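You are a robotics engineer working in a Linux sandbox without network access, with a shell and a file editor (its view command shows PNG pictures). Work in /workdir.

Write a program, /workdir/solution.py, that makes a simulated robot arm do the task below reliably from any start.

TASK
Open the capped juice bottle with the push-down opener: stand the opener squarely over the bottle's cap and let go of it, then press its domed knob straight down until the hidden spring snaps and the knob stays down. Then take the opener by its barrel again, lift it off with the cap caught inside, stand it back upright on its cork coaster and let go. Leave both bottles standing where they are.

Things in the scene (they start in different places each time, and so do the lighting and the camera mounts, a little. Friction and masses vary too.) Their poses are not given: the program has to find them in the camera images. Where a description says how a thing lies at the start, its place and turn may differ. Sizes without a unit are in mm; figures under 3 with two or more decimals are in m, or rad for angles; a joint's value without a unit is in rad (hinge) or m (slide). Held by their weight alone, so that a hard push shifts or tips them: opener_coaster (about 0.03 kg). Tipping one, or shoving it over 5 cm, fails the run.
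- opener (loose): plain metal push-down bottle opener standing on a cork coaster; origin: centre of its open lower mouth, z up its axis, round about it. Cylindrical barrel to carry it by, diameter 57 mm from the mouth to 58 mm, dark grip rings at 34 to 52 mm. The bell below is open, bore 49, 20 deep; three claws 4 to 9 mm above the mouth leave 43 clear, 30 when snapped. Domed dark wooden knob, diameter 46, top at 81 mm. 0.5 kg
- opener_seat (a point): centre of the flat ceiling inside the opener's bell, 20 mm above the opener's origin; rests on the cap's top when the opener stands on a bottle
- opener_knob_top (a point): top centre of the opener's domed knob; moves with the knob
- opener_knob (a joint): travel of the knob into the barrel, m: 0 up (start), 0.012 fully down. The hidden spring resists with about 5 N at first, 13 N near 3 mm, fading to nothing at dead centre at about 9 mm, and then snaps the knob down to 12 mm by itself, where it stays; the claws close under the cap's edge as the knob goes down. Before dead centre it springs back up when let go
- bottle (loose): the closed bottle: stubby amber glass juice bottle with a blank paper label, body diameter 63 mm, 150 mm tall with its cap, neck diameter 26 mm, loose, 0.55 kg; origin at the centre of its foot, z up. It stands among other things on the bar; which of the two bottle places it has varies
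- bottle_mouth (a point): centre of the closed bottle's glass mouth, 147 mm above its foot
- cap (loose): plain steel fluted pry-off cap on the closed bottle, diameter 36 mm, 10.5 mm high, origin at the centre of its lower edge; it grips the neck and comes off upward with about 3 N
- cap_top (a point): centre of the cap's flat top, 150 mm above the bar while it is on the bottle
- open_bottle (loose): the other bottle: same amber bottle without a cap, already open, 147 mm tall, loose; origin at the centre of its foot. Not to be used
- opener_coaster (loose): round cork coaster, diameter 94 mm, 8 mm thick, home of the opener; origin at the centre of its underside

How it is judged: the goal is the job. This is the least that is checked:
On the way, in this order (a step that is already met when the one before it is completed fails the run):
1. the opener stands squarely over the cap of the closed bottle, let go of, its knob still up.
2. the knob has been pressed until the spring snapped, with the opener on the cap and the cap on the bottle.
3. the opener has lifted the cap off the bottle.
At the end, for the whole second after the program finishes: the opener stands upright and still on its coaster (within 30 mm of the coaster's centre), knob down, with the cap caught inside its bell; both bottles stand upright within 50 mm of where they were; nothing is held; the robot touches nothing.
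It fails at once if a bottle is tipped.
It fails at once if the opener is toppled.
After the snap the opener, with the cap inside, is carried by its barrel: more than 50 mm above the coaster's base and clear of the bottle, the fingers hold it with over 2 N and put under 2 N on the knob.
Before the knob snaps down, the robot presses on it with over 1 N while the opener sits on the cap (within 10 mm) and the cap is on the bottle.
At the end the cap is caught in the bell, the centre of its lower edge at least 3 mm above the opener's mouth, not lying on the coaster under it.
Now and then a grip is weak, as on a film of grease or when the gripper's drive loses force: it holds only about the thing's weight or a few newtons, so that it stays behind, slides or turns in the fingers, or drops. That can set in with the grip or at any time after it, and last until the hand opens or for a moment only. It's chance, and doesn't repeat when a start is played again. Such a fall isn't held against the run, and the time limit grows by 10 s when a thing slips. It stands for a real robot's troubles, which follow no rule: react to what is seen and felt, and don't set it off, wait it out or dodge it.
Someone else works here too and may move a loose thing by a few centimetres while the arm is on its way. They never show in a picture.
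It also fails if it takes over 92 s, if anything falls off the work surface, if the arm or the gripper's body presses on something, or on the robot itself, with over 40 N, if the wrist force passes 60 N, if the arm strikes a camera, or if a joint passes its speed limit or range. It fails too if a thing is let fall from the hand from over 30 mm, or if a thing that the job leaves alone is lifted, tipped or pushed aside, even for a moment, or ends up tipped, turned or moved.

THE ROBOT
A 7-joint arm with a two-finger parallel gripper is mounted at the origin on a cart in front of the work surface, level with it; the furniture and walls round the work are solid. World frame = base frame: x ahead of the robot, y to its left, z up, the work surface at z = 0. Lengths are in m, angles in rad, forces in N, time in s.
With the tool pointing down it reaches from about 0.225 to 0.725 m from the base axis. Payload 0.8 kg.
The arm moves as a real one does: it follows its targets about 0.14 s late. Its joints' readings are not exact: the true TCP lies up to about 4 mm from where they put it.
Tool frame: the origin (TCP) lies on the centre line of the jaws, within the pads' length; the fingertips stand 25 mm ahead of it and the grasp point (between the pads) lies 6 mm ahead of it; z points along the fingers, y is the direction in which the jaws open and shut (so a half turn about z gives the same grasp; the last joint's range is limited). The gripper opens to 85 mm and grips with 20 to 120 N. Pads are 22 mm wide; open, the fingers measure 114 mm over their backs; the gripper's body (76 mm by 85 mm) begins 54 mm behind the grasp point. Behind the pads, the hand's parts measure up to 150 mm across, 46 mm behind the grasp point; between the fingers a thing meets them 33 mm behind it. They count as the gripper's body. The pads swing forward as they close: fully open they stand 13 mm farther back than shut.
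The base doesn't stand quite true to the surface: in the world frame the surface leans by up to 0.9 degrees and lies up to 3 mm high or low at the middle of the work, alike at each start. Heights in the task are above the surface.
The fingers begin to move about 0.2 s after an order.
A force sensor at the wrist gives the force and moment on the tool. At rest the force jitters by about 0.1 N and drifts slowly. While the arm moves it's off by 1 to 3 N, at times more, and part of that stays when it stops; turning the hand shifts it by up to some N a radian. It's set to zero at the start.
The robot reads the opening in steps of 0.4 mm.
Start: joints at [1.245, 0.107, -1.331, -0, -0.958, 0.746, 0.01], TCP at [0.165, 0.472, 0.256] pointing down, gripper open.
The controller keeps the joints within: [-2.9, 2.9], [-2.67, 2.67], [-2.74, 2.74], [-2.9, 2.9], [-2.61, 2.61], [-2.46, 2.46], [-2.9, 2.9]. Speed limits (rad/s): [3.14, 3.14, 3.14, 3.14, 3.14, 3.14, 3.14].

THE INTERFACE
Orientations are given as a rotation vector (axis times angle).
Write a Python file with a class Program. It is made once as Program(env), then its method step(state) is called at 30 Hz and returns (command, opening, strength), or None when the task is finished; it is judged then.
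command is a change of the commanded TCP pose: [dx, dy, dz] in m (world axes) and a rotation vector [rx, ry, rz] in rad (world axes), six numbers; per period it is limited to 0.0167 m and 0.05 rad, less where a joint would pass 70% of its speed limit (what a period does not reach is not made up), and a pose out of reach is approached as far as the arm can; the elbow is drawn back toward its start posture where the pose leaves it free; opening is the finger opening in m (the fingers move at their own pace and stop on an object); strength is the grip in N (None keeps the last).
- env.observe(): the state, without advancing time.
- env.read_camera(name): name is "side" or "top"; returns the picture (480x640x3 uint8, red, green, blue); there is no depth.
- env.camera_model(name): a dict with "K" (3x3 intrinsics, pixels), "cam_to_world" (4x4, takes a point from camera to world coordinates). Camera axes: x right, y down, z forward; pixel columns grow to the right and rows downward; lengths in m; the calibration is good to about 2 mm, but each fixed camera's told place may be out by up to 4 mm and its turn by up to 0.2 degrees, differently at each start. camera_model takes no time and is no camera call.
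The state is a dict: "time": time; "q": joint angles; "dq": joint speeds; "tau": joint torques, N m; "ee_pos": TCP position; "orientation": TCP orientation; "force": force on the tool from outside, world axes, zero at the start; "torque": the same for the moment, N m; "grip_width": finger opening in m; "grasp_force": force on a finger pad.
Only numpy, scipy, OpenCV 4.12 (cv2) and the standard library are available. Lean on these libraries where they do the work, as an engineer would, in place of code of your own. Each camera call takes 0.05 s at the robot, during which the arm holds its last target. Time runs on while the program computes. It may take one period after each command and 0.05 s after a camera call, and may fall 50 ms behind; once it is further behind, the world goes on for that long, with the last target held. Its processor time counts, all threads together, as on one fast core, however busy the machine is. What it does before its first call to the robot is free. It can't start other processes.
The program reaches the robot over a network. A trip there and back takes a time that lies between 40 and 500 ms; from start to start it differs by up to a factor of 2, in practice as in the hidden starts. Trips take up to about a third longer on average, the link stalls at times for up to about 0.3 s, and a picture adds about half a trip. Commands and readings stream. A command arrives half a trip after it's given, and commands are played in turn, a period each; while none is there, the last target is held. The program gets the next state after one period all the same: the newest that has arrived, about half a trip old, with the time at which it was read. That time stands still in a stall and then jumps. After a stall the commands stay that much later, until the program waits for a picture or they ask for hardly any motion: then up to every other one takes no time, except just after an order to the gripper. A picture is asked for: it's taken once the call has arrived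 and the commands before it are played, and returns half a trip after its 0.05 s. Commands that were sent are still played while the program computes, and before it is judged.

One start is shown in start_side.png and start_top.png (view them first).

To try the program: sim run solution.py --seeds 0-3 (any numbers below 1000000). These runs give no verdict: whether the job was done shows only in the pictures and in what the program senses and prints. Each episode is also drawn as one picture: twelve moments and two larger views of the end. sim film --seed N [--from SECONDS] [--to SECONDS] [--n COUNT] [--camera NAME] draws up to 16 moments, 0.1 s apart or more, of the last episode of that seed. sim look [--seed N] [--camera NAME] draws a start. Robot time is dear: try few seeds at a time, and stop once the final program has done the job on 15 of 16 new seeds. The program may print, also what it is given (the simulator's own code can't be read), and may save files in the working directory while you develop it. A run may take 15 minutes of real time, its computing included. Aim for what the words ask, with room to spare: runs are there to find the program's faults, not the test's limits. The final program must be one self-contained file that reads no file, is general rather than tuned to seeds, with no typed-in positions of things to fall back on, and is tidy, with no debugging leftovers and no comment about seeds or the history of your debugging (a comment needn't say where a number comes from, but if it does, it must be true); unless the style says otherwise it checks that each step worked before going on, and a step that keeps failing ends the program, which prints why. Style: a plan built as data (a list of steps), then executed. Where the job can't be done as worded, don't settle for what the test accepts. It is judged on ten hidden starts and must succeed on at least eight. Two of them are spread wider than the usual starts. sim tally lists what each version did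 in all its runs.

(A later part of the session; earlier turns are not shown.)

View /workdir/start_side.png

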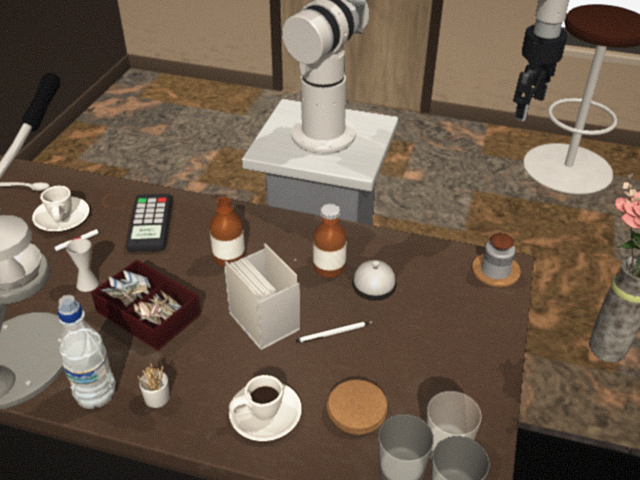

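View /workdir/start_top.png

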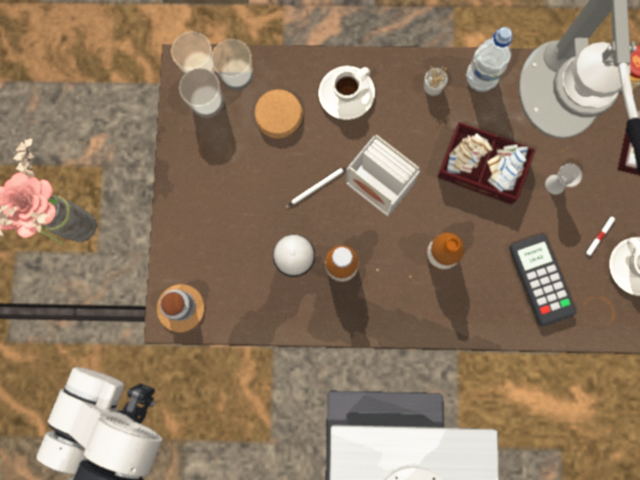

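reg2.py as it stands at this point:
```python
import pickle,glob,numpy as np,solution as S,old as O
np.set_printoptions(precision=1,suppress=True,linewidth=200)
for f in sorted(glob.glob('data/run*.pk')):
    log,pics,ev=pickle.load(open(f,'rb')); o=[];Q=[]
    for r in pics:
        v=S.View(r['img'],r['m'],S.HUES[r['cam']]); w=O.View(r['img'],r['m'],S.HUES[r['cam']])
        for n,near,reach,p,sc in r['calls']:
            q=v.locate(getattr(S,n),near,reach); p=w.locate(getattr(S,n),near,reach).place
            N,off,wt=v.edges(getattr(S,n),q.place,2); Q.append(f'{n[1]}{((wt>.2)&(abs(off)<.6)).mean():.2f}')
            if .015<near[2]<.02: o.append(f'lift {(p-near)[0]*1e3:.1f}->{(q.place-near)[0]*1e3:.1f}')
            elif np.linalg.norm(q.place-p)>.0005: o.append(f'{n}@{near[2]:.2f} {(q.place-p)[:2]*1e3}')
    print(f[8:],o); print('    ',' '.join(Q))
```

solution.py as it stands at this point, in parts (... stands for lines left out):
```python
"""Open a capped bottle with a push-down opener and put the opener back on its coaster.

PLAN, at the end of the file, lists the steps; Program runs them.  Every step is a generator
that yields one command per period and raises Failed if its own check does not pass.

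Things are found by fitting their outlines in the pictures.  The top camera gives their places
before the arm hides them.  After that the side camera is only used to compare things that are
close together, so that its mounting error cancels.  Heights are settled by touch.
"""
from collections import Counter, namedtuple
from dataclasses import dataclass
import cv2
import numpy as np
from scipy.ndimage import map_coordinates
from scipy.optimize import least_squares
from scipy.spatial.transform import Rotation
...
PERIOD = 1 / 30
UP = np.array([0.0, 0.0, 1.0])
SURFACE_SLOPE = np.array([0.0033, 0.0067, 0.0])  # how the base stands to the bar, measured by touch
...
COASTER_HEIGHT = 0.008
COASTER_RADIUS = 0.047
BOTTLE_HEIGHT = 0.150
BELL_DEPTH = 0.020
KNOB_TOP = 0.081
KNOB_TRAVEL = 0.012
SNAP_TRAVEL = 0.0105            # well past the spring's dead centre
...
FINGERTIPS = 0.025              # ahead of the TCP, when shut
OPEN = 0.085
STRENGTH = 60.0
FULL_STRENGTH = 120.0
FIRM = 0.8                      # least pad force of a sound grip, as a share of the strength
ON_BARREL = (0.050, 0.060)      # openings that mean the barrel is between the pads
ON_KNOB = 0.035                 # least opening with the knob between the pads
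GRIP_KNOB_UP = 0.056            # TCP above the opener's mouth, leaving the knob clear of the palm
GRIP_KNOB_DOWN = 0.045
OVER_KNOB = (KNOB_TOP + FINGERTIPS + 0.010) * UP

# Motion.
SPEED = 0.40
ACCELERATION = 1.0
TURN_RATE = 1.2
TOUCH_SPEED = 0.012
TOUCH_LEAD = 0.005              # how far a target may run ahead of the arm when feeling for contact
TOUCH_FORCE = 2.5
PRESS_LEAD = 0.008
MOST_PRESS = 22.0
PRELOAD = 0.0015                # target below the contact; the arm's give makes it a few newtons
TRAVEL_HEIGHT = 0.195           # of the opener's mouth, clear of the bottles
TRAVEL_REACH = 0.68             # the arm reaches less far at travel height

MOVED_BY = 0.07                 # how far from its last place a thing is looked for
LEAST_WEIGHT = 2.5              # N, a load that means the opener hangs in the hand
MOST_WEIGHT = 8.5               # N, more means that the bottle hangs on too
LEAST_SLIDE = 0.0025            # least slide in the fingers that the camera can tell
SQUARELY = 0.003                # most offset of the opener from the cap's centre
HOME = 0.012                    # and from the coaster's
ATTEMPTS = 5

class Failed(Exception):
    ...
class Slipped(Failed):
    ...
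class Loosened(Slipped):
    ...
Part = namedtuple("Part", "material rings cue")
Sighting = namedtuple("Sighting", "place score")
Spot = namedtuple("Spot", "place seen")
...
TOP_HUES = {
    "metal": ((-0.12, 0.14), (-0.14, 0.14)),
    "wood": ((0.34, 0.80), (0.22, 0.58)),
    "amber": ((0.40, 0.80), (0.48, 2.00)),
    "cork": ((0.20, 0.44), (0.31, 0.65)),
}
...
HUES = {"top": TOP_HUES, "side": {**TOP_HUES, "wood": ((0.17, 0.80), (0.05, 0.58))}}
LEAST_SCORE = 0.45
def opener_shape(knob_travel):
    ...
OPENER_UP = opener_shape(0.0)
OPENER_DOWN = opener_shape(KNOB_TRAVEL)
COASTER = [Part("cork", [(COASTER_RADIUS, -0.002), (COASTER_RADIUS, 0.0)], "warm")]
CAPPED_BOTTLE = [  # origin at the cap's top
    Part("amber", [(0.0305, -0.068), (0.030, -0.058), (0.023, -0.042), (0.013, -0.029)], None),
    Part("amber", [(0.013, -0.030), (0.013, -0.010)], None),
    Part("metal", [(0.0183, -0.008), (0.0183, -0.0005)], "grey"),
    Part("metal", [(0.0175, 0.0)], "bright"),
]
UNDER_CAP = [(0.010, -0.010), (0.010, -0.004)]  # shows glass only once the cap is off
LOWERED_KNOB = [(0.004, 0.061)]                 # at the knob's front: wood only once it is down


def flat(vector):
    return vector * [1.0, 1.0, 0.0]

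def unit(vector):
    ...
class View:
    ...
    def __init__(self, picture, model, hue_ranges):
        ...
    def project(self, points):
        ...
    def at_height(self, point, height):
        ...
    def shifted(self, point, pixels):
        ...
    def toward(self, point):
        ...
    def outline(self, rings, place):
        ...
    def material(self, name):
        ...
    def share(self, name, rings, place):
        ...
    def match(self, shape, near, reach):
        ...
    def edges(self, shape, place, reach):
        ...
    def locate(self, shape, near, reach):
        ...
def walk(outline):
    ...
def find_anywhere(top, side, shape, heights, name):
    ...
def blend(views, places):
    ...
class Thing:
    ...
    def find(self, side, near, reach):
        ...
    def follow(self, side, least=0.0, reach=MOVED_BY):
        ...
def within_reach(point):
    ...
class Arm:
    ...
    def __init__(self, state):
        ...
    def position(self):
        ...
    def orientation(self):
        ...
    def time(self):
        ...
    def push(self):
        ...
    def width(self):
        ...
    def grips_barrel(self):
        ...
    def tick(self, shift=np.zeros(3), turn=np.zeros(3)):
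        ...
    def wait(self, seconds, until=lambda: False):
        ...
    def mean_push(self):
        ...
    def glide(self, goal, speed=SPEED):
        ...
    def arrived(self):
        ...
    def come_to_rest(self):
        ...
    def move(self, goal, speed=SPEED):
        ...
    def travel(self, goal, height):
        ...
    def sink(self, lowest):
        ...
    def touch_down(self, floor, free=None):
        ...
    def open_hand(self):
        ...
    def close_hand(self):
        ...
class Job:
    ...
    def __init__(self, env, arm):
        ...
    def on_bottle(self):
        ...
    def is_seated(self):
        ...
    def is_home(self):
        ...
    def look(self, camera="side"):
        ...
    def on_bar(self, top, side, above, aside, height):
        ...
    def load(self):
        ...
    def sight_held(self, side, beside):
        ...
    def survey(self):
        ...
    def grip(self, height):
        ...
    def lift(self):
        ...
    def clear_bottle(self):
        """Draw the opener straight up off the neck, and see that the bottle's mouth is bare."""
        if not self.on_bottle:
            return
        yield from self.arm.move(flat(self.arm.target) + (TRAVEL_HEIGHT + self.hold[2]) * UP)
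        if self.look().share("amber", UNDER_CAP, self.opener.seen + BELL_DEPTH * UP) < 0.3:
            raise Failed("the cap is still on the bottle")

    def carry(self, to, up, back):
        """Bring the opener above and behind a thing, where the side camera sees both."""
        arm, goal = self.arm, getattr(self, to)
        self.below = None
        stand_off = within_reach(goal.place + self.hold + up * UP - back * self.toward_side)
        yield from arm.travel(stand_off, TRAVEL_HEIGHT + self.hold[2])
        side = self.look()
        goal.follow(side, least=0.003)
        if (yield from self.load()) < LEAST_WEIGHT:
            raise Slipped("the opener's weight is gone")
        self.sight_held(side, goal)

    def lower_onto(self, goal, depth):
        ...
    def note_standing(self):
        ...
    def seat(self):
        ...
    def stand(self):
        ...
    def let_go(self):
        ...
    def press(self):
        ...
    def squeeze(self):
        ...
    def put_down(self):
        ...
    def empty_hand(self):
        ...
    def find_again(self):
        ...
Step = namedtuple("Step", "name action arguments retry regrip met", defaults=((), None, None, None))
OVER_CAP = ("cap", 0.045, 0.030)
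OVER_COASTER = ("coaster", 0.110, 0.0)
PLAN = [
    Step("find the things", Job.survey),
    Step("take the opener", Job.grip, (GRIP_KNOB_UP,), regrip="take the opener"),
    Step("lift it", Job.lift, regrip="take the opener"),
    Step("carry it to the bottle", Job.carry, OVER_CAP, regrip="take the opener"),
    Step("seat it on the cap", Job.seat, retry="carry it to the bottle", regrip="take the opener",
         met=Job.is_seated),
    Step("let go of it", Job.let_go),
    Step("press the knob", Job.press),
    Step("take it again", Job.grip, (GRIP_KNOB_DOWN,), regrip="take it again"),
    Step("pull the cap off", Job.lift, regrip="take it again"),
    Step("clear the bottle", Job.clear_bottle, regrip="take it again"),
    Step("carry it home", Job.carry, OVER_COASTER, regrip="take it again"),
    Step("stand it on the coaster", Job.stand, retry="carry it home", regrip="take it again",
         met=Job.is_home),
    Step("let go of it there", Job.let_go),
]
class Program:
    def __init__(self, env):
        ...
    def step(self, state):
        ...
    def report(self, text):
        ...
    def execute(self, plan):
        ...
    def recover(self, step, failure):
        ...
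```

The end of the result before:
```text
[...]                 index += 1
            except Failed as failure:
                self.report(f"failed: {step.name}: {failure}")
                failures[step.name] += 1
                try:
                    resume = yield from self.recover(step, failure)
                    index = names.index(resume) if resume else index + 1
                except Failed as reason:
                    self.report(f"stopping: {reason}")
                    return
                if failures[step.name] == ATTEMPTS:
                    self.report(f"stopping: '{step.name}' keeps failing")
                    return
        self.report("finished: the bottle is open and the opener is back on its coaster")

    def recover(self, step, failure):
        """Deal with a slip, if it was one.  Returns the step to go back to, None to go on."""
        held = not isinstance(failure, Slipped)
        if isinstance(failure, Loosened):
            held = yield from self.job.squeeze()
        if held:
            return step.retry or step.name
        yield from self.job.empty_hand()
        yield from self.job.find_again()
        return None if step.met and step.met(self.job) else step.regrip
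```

```bash
cd /workdir; python3 - <<'E'
s=open('solution.py').read()
def rep(a,b):
    global s
    assert s.count(a)==1,(s.count(a),a); s=s.replace(a,b)
rep('''        goal.follow(side, least=0.003)
        if (yield from self.load()) < LEAST_WEIGHT:
            raise Slipped("the opener's weight is gone")
''','''        goal.follow(side, least=0.002)
        yield from arm.tick()  # for a reading as new as the picture
''')
rep("# the arm reaches less far at travel height","# keeps points in the air well within the arm's reach")
rep('''share("amber", UNDER_CAP, self.opener.seen + BELL_DEPTH * UP) < 0.3''','''share("metal", CAP_CORE, self.opener.seen + BELL_DEPTH * UP) > 0.6''')
rep("UNDER_CAP = [(0.010, -0.010), (0.010, -0.004)]  # shows glass only once the cap is off","CAP_CORE = [(0.010, -0.010), (0.010, -0.004)]   # shows glass once the cap is off")
rep("PLAN, at the end of the file, lists","PLAN, near the end of the file, lists")
rep('''TOUCH_FORCE = 2.5
PRESS_LEAD = 0.008
MOST_PRESS = 22.0
PRELOAD = 0.0015                # target below the contact; the arm's give makes it a few newtons
''','''TOUCH_FORCE = 2.5
PRELOAD = 0.0015                # target below the contact; the arm's give makes it a few newtons
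PRESS_LEAD = 0.008              # as TOUCH_LEAD, against the knob's spring
MOST_PRESS = 22.0
''')
rep("MOVED_BY = 0.07 ","# Checks.\nMOVED_BY = 0.07 ")
open('solution.py','w').write(s)
import pickle,glob,numpy as np,solution as S
for f in sorted(glob.glob('data/run*.pk')):
    log,pics,ev=pickle.load(open(f,'rb'))
    if 'is open' not in ev[-1][1] or len(pics)<10: continue
    c=pics[1]['calls'][-1][3]
    print(f[8:],' '.join('%.1f'%S.View(r['img'],r['m'],S.HUES['side']).share('metal',S.CAP_CORE,c) for r in pics[1:]))
E
sim run solution.py --seeds 100-103 | tee fin1.txt | grep -v "done:"
```

```text
14510241.pk 1.0 1.0 1.0 1.0 1.0 1.0 1.0 1.0 1.0 1.0 1.0 1.0 1.0 1.0 1.0 0.0 0.0 0.0 0.0
14522293.pk 1.0 1.0 1.0 1.0 1.0 1.0 1.0 1.0 1.0 1.0 1.0 1.0 0.0 0.0 0.0 0.0
14532313.pk 1.0 1.0 1.0 1.0 1.0 1.0 1.0 1.0 1.0 1.0 1.0 1.0 0.0 0.0 0.0 0.0
14541942.pk 1.0 1.0 1.0 1.0 1.0 1.0 1.0 1.0 1.0 1.0 1.0 1.0 1.0 0.0 0.0 0.0 0.0
14553428.pk 1.0 1.0 1.0 1.0 1.0 1.0 1.0 1.0 1.0 1.0 1.0 1.0 1.0 1.0 1.0 1.0 1.0 1.0 1.0 1.0 1.0 1.0 1.0 1.0 1.0 1.0 1.0 1.0 1.0 1.0 1.0 1.0 1.0 1.0 1.0 1.0 1.0 0.0 0.0 0.0 0.0
14557133.pk 1.0 1.0 1.0 1.0 1.0 1.0 1.0 1.0 1.0 1.0 1.0 1.0 1.0 1.0 1.0 1.0 0.0 0.0 0.0 0.0
14599103.pk 1.0 1.0 1.0 1.0 1.0 1.0 1.0 1.0 1.0 1.0 1.0 1.0 1.0 0.0 0.0 0.0 0.0
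14634737.pk 1.0 1.0 1.0 1.0 1.0 1.0 1.0 1.0 1.0 1.0 1.0 1.0 1.0 0.0 0.0 0.0 0.0
14677960.pk 1.0 1.0 1.0 1.0 1.0 1.0 1.0 1.0 1.0 1.0 1.0 1.0 0.0 0.0 0.0 0.0
14682343.pk 1.0 1.0 1.0 1.0 1.0 1.0 1.0 1.0 1.0 1.0 1.0 1.0 0.0 0.0 0.0 0.0 0.0 0.0 0.0 0.0 0.0 0.0
14757744.pk 1.0 1.0 1.0 1.0 1.0 1.0 1.0 1.0 1.0 1.0 1.0 1.0 1.0 0.0 0.0 0.0 0.0
14776560.pk 1.0 1.0 1.0 1.0 1.0 1.0 1.0 1.0 1.0 1.0 1.0 1.0 1.0 1.0 1.0 1.0 0.0 0.0 0.0 0.0
14812675.pk 1.0 1.0 1.0 1.0 1.0 1.0 1.0 1.0 1.0 1.0 1.0 1.0 1.0 0.0 0.0 0.0 0.0
14817881.pk 1.0 1.0 1.0 1.0 1.0 1.0 1.0 1.0 1.0 1.0 1.0 1.0 0.0 0.0 0.0 0.0
14822838.pk 1.0 1.0 1.0 1.0 1.0 1.0 1.0 1.0 1.0 1.0 1.0 1.0 0.0 0.0 0.0 0.0
seed 100: ran (45.33 s, 0.16 s of it while the program computed)
  peaks (forces smoothed over 0.04 s; joint_speed as a share of its limit): {'wrist_N': 10.87, 'joint_speed': 0.38}
  printed:
     43.9 s  finished: the bottle is open and the opener is back on its coaster
seed 101: ran (42.53 s, 0.22 s of it while the program computed)
  peaks (forces smoothed over 0.04 s; joint_speed as a share of its limit): {'wrist_N': 10.83, 'joint_speed': 0.38}
  printed:
     41.0 s  finished: the bottle is open and the opener is back on its coaster
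seed 102: ran (42.4 s, 0.22 s of it while the program computed)
  peaks (forces smoothed over 0.04 s; joint_speed as a share of its limit): {'wrist_N': 10.83, 'joint_speed': 0.38}
  printed:
     40.9 s  finished: the bottle is open and the opener is back on its coaster
seed 103: ran (42.92 s, 0.23 s of it while the program computed)
  peaks (forces smoothed over 0.04 s; joint_speed as a share of its limit): {'wrist_N': 11.17, 'joint_speed': 0.37}
  printed:
     41.4 s  finished: the bottle is open and the opener is back on its coaster
seed 100 drawn, picture: /workdir/pics/film_45_100.png
seed 101 drawn, picture: /workdir/pics/film_45_101.png
seed 102 drawn, picture: /workdir/pics/film_45_102.png
seed 103 drawn, picture: /workdir/pics/film_45_103.png
4 run
```

```bash
cd /workdir; cat > ends.py <<'E'
import sys,glob,cv2,numpy as np
T=[]
for s in sys.argv[1:]:
    im=cv2.imread(sorted(glob.glob(f'pics/film_*_{s}.png'))[-1])
    t=np.hstack([im[225:450,300:600][:, :][0:225],im[675:1125,100:600][90:315,:400],im[675:1125,700:1200][130:355]])
    cv2.putText(t,s,(5,215),0,.8,(0,255,255),2); T.append(cv2.resize(t,None,fx=1.5,fy=1.5,interpolation=cv2.INTER_CUBIC))
cv2.imwrite('pics/ends.png',np.vstack(T))
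E
python3 ends.py 100 101 102 103; sim run solution.py --seeds 104-107 | tee fin2.txt | grep -v "done:\|drawn\|printed"
```

View /workdir/pics/ends.png

```text
seed 104: ran (48.68 s, 0.25 s of it while the program computed)
  peaks (forces smoothed over 0.04 s; joint_speed as a share of its limit): {'wrist_N': 10.87, 'joint_speed': 0.36}
     47.1 s  finished: the bottle is open and the opener is back on its coaster
seed 105: ran (42.26 s, 0.32 s of it while the program computed)
  peaks (forces smoothed over 0.04 s; joint_speed as a share of its limit): {'wrist_N': 10.77, 'joint_speed': 0.37}
     40.8 s  finished: the bottle is open and the opener is back on its coaster
seed 106: ran (41.52 s, 0.23 s of it while the program computed)
  peaks (forces smoothed over 0.04 s; joint_speed as a share of its limit): {'wrist_N': 10.77, 'joint_speed': 0.37}
     40.0 s  finished: the bottle is open and the opener is back on its coaster
seed 107: ran (44.92 s, 0.25 s of it while the program computed)
  peaks (forces smoothed over 0.04 s; joint_speed as a share of its limit): {'wrist_N': 10.77, 'joint_speed': 0.36}
     43.3 s  finished: the bottle is open and the opener is back on its coaster
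4 run
```

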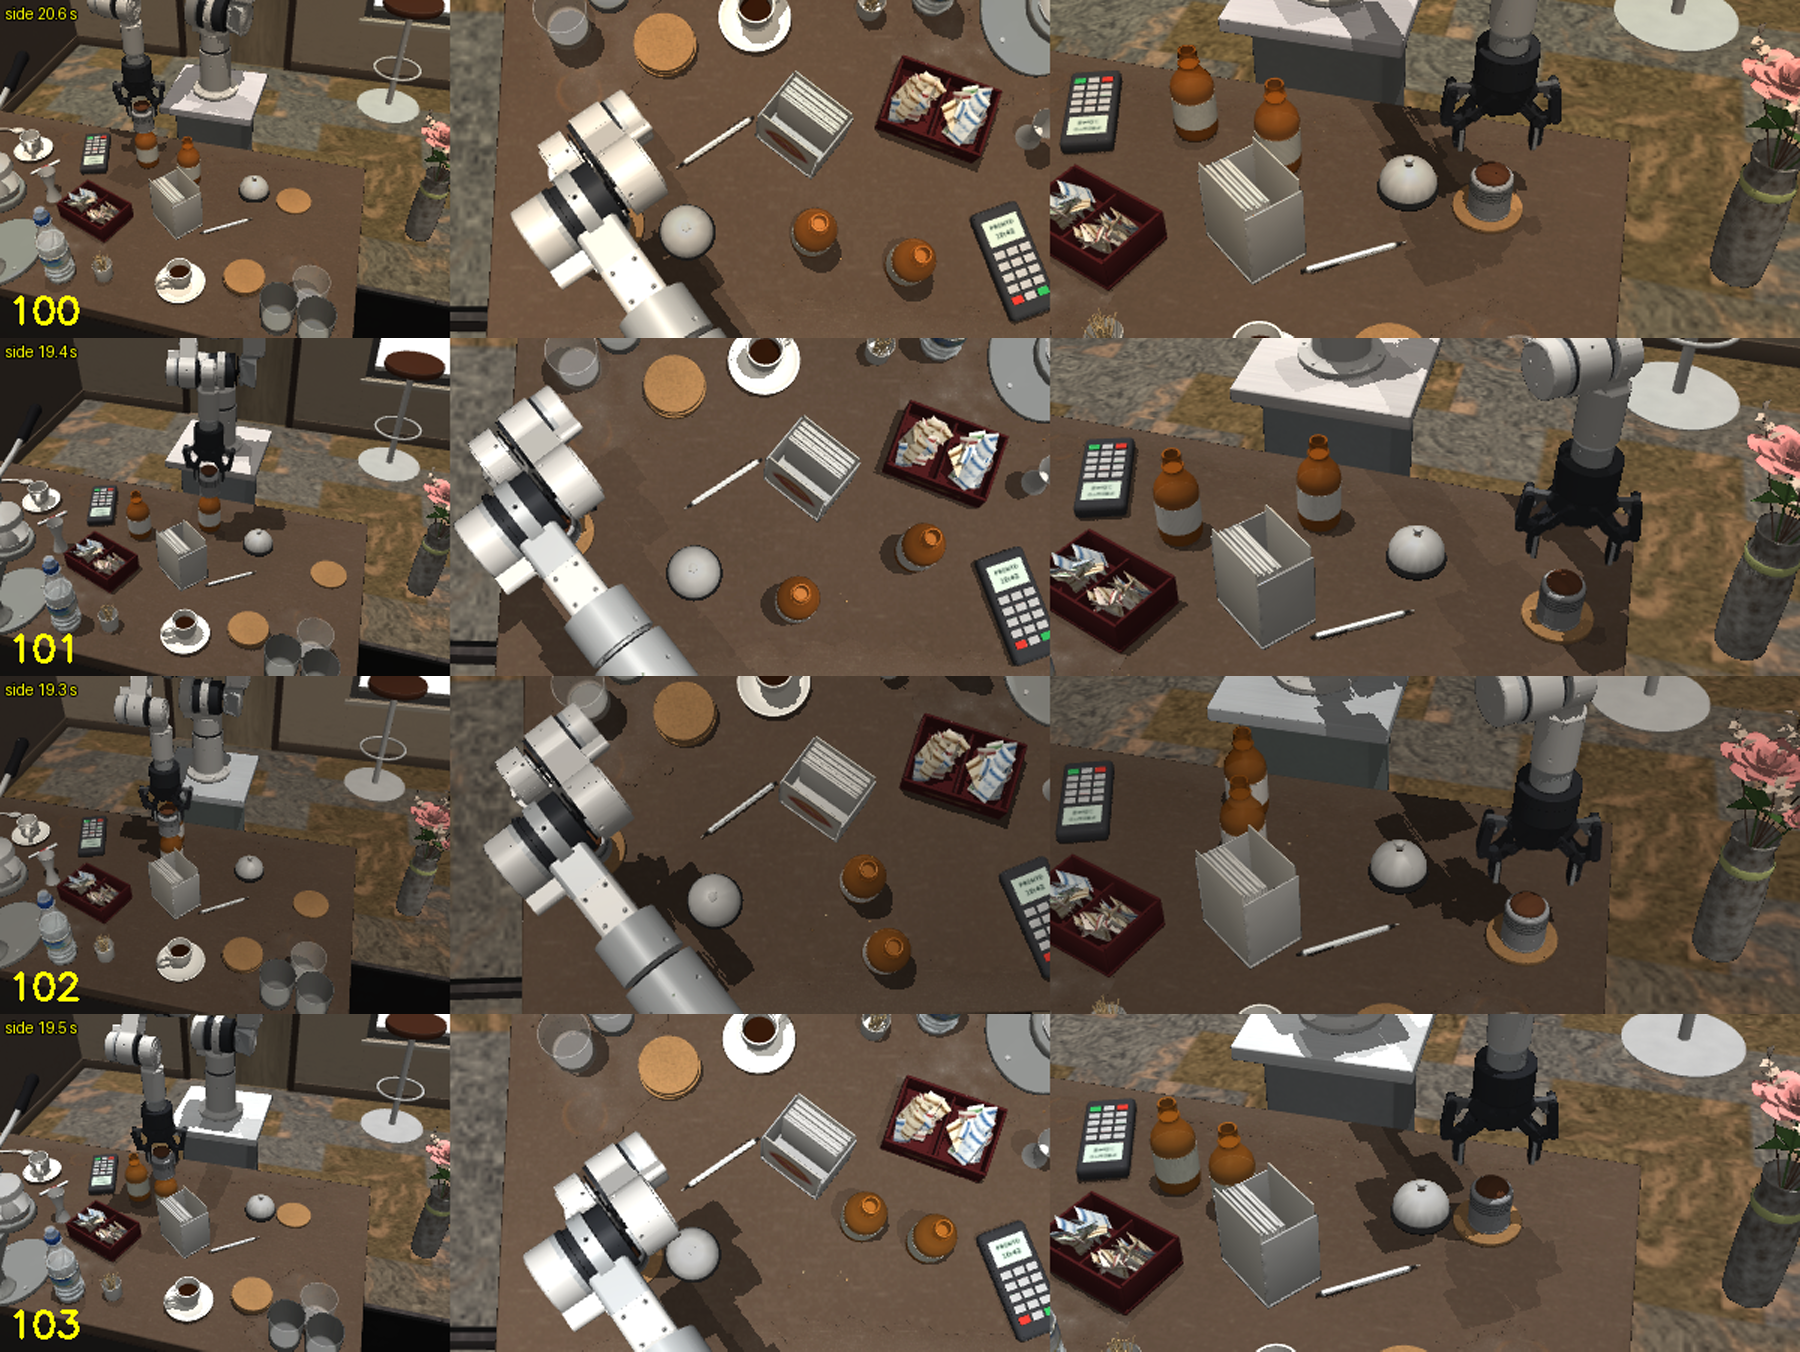

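```bash
cd /workdir; grep -A16 "seed 103: ran" fin1.txt; sim film --seed 103 --from 38 --to 40.6 --n 4 --camera side; sim run solution.py --seeds 108-111 | tee fin3.txt | grep -v "done:\|drawn\|printed"; sim run solution.py --seeds 112-115 | tee fin4.txt | grep -v "done:\|drawn\|printed"; ls pics | grep part
```

```text
seed 103: ran (42.92 s, 0.23 s of it while the program computed)
  peaks (forces smoothed over 0.04 s; joint_speed as a share of its limit): {'wrist_N': 11.17, 'joint_speed': 0.37}
  printed:
      0.0 s  done: find the things
      9.3 s  done: take the opener
     10.6 s  done: lift it
     14.2 s  done: carry it to the bottle
     19.2 s  done: seat it on the cap
     20.9 s  done: let go of it
     26.8 s  done: press the knob
     30.8 s  done: take it again
     31.9 s  done: pull the cap off
     33.1 s  done: clear the bottle
     36.1 s  done: carry it home
     39.6 s  done: stand it on the coaster
     41.4 s  done: let go of it there
     41.4 s  finished: the bottle is open and the opener is back on its coaster
picture: /workdir/pics/part_1_103.png
seed 108: ran (48.63 s, 0.28 s of it while the program computed)
  peaks (forces smoothed over 0.04 s; joint_speed as a share of its limit): {'wrist_N': 10.66, 'joint_speed': 0.36}
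     47.0 s  finished: the bottle is open and the opener is back on its coaster
seed 109: ran (42.93 s, 0.26 s of it while the program computed)
  peaks (forces smoothed over 0.04 s; joint_speed as a share of its limit): {'wrist_N': 10.82, 'joint_speed': 0.37}
     41.2 s  finished: the bottle is open and the opener is back on its coaster
seed 110: ran (42.95 s, 0.24 s of it while the program computed)
  peaks (forces smoothed over 0.04 s; joint_speed as a share of its limit): {'wrist_N': 10.7, 'joint_speed': 0.38}
     41.4 s  finished: the bottle is open and the opener is back on its coaster
seed 111: ran (41.63 s, 0.28 s of it while the program computed)
  peaks (forces smoothed over 0.04 s; joint_speed as a share of its limit): {'wrist_N': 11.35, 'joint_speed': 0.38}
     40.1 s  finished: the bottle is open and the opener is back on its coaster
4 run
seed 112: ran (43.08 s, 0.24 s of it while the program computed)
  peaks (forces smoothed over 0.04 s; joint_speed as a share of its limit): {'wrist_N': 10.61, 'joint_speed': 0.38}
     41.6 s  finished: the bottle is open and the opener is back on its coaster
seed 113: ran (49.81 s, 0.25 s of it while the program computed)
  peaks (forces smoothed over 0.04 s; joint_speed as a share of its limit): {'wrist_N': 10.68, 'joint_speed': 0.37}
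     31.0 s  failed: pull the cap off: the grip gave way (opening 55 mm, 39 N)
     32.4 s  failed: pull the cap off: the opener stayed 5 mm behind, load 5.0 N
     48.2 s  finished: the bottle is open and the opener is back on its coaster
seed 114: ran (43.28 s, 0.23 s of it while the program computed)
  peaks (forces smoothed over 0.04 s; joint_speed as a share of its limit): {'wrist_N': 10.77, 'joint_speed': 0.37}
     41.7 s  finished: the bottle is open and the opener is back on its coaster
seed 115: ran (48.21 s, 0.22 s of it while the program computed)
  peaks (forces smoothed over 0.04 s; joint_speed as a share of its limit): {'wrist_N': 10.85, 'joint_speed': 0.38}
      9.2 s  failed: take the opener: the grip gave way (opening 55 mm, 40 N)
     46.6 s  finished: the bottle is open and the opener is back on its coaster
4 run
part_0_12.png
part_1_103.png
```

View /workdir/pics/part_1_103.png

```bash
cd /workdir; python3 - <<'E'
import glob,cv2,numpy as np
T=[]
for s in range(104,116):
    im=cv2.imread(sorted(glob.glob(f'pics/film_*_{s}.png'))[-1])
    t=im[675:1125,700:1200][130:355].copy(); cv2.putText(t,str(s),(5,215),0,.8,(0,255,255),2); T.append(cv2.resize(t,None,fx=1.3,fy=1.3,interpolation=cv2.INTER_CUBIC))
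cv2.imwrite('pics/ends.png',np.vstack([np.hstack(T[i:i+3]) for i in range(0,12,3)]))
E
grep -A22 "seed 113: ran" fin4.txt; sim tally; grep -n -i "seed\|debug\|open(" solution.py
```

View /workdir/pics/ends.png

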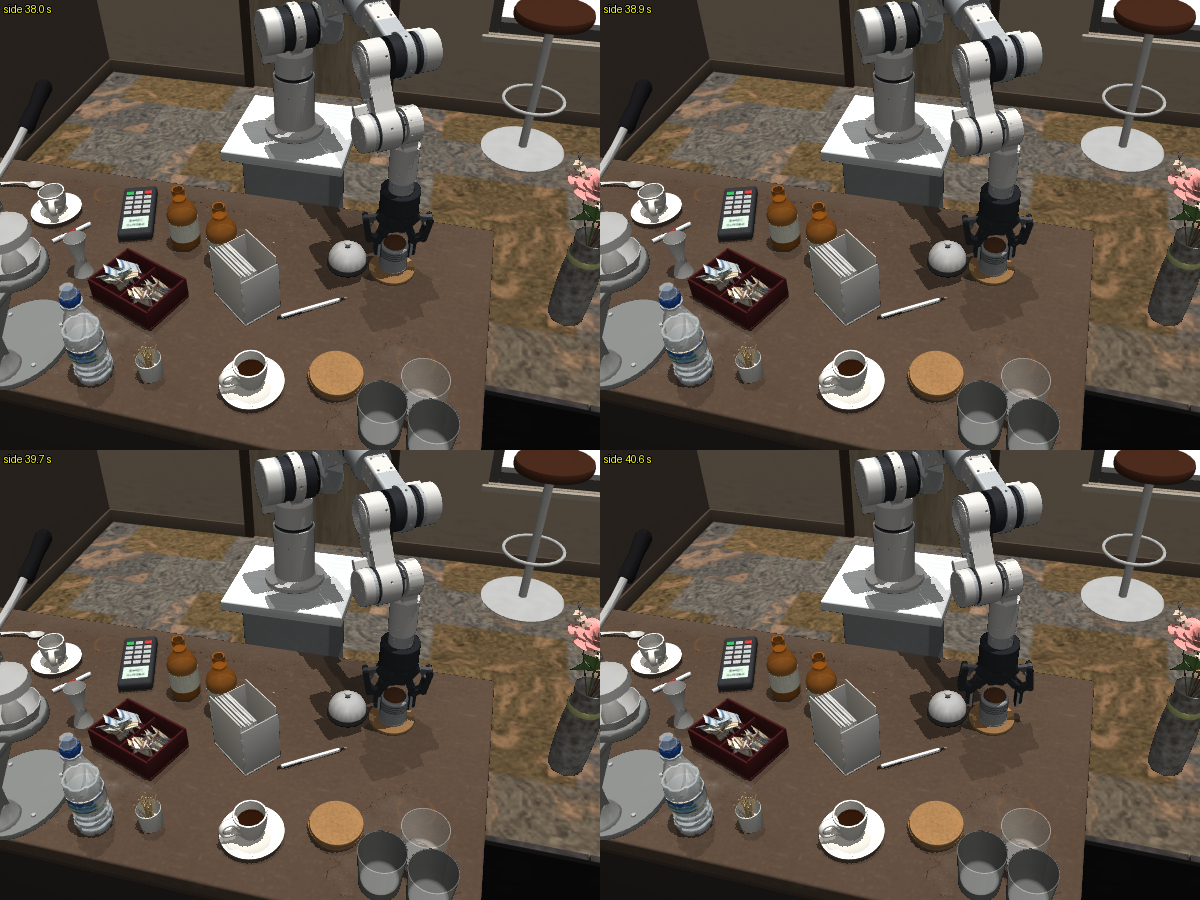

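```text
seed 113: ran (49.81 s, 0.25 s of it while the program computed)
  peaks (forces smoothed over 0.04 s; joint_speed as a share of its limit): {'wrist_N': 10.68, 'joint_speed': 0.37}
  printed:
      0.0 s  done: find the things
      9.1 s  done: take the opener
     10.3 s  done: lift it
     14.4 s  done: carry it to the bottle
     19.1 s  done: seat it on the cap
     20.8 s  done: let go of it
     26.5 s  done: press the knob
     30.6 s  done: take it again
     31.0 s  failed: pull the cap off: the grip gave way (opening 55 mm, 39 N)
     32.4 s  failed: pull the cap off: the opener stayed 5 mm behind, load 5.0 N
     37.3 s  done: take it again
     38.4 s  done: pull the cap off
     39.6 s  done: clear the bottle
     42.9 s  done: carry it home
     46.5 s  done: stand it on the coaster
     48.2 s  done: let go of it there
     48.2 s  finished: the bottle is open and the opener is back on its coaster
seed 114: ran (43.28 s, 0.23 s of it while the program computed)
  peaks (forces smoothed over 0.04 s; joint_speed as a share of its limit): {'wrist_N': 10.77, 'joint_speed': 0.37}
  printed:
versions 1-3: 17 runs
version 4, dev.py: 6 runs, on seeds 6-10; peak wrist force 11 N, highest fall 2 mm, largest shift of a thing to be left alone 0 mm
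version 5, dev.py: 9 runs, on seeds 7-9,11-16; peak wrist force 11 N, highest fall 2 mm, largest shift of a thing to be left alone 0 mm
version 6, f1.py: 1 runs, on seeds 17; peak wrist force 7 N, highest fall 87 mm, largest shift of a thing to be left alone 23 mm
version 7, f2.py: 1 runs, on seeds 18; peak wrist force 12 N, highest fall 2 mm, largest shift of a thing to be left alone 0 mm
version 8, f3.py: 1 runs, on seeds 19; peak wrist force 6 N, highest fall 151 mm, largest shift of a thing to be left alone 0 mm
version 9, f1.py: 1 runs, on seeds 17; peak wrist force 11 N, highest fall 2 mm, largest shift of a thing to be left alone 0 mm
version 10, f2.py: 1 runs, on seeds 19; peak wrist force 11 N, highest fall 2 mm, largest shift of a thing to be left alone 0 mm
version 11, f4.py: 1 runs, on seeds 20; peak wrist force 8 N, highest fall 0 mm, largest shift of a thing to be left alone 0 mm
version 12, f1.py: 1 runs, on seeds 21; peak wrist force 11 N, highest fall 2 mm, largest shift of a thing to be left alone 0 mm
version 13, f2.py: 1 runs, on seeds 22; peak wrist force 11 N, highest fall 2 mm, largest shift of a thing to be left alone 0 mm
version 14, f3.py: 1 runs, on seeds 12; peak wrist force 8 N, highest fall 844 mm, largest shift of a thing to be left alone 0 mm
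version 15, solution.py as it stands: 16 runs, on seeds 100-115; peak wrist force 11 N, highest fall 2 mm, largest shift of a thing to be left alone 0 mm
```

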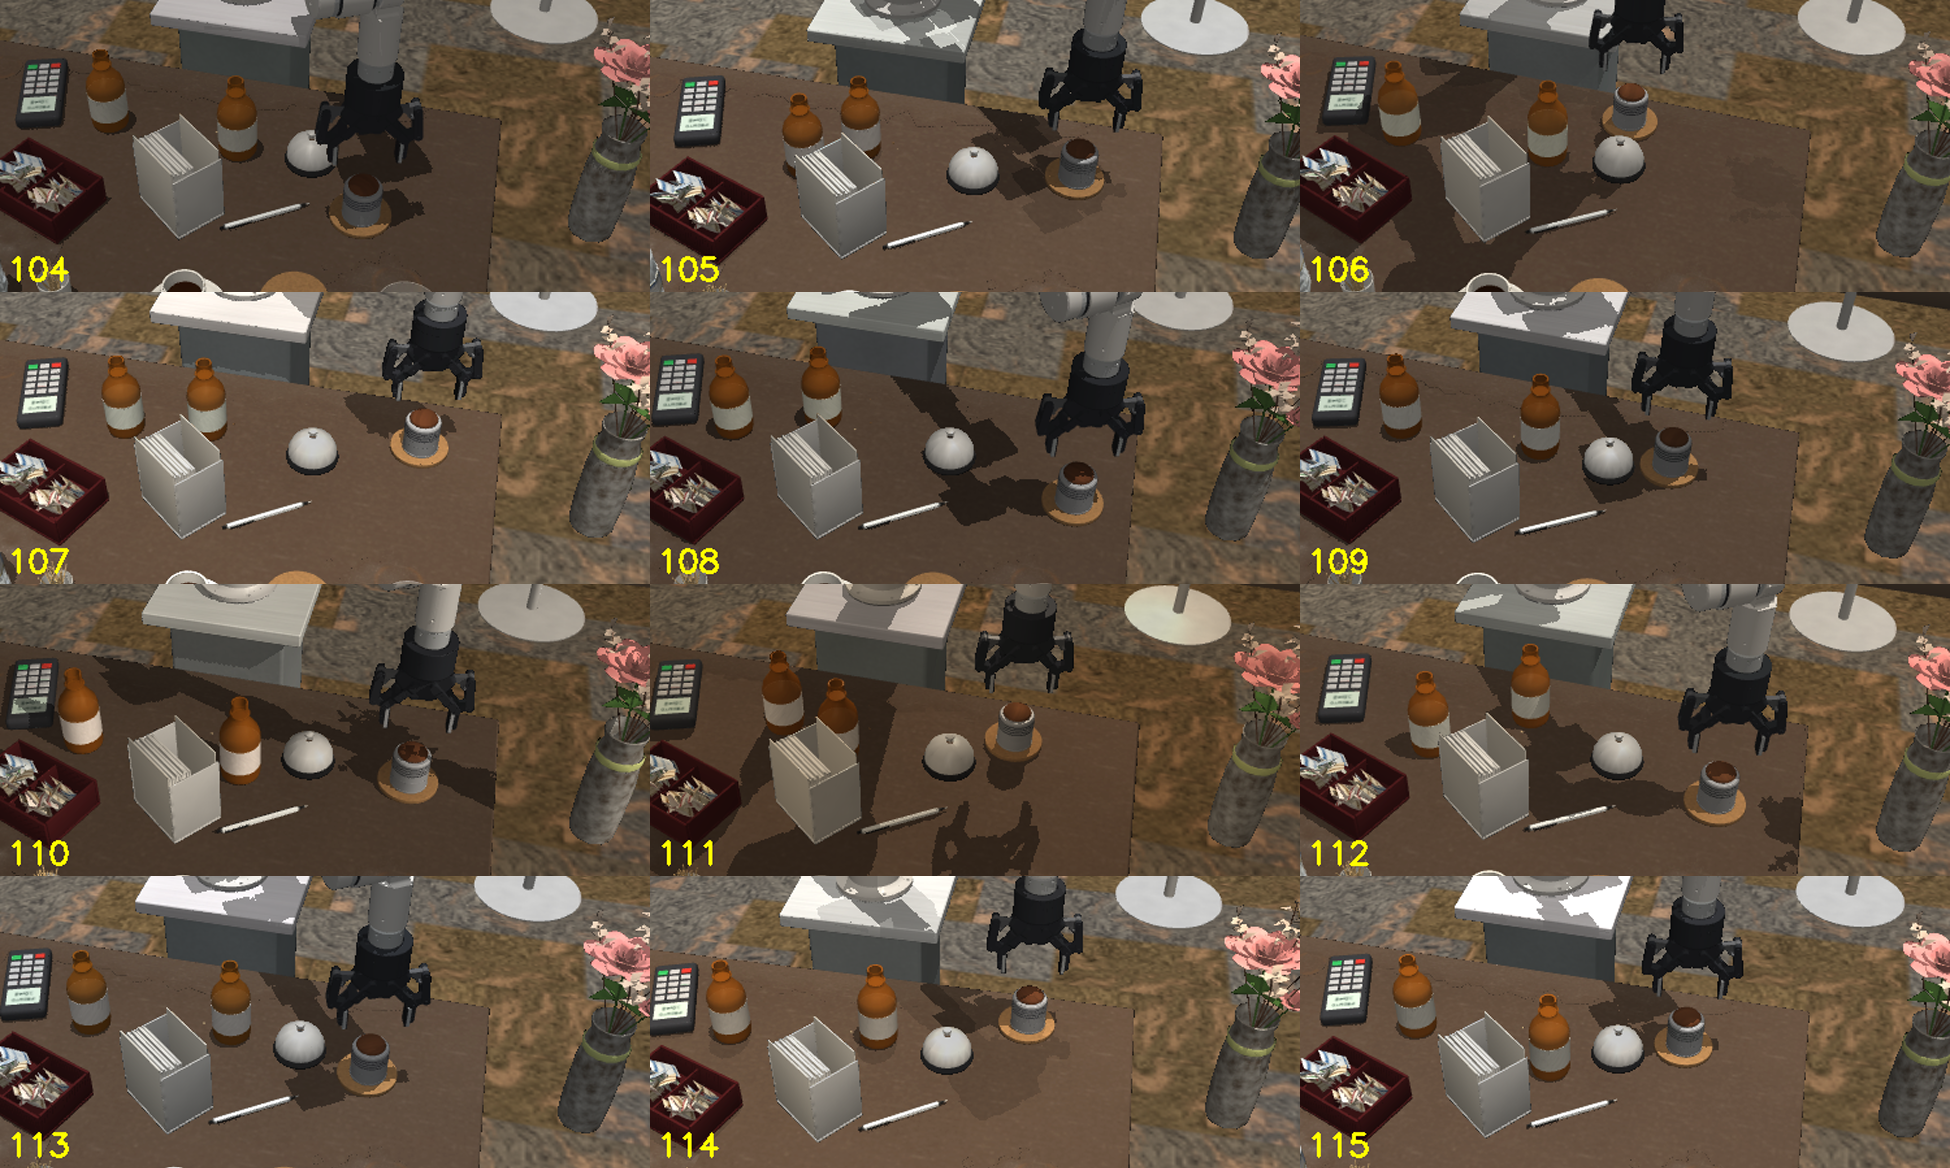

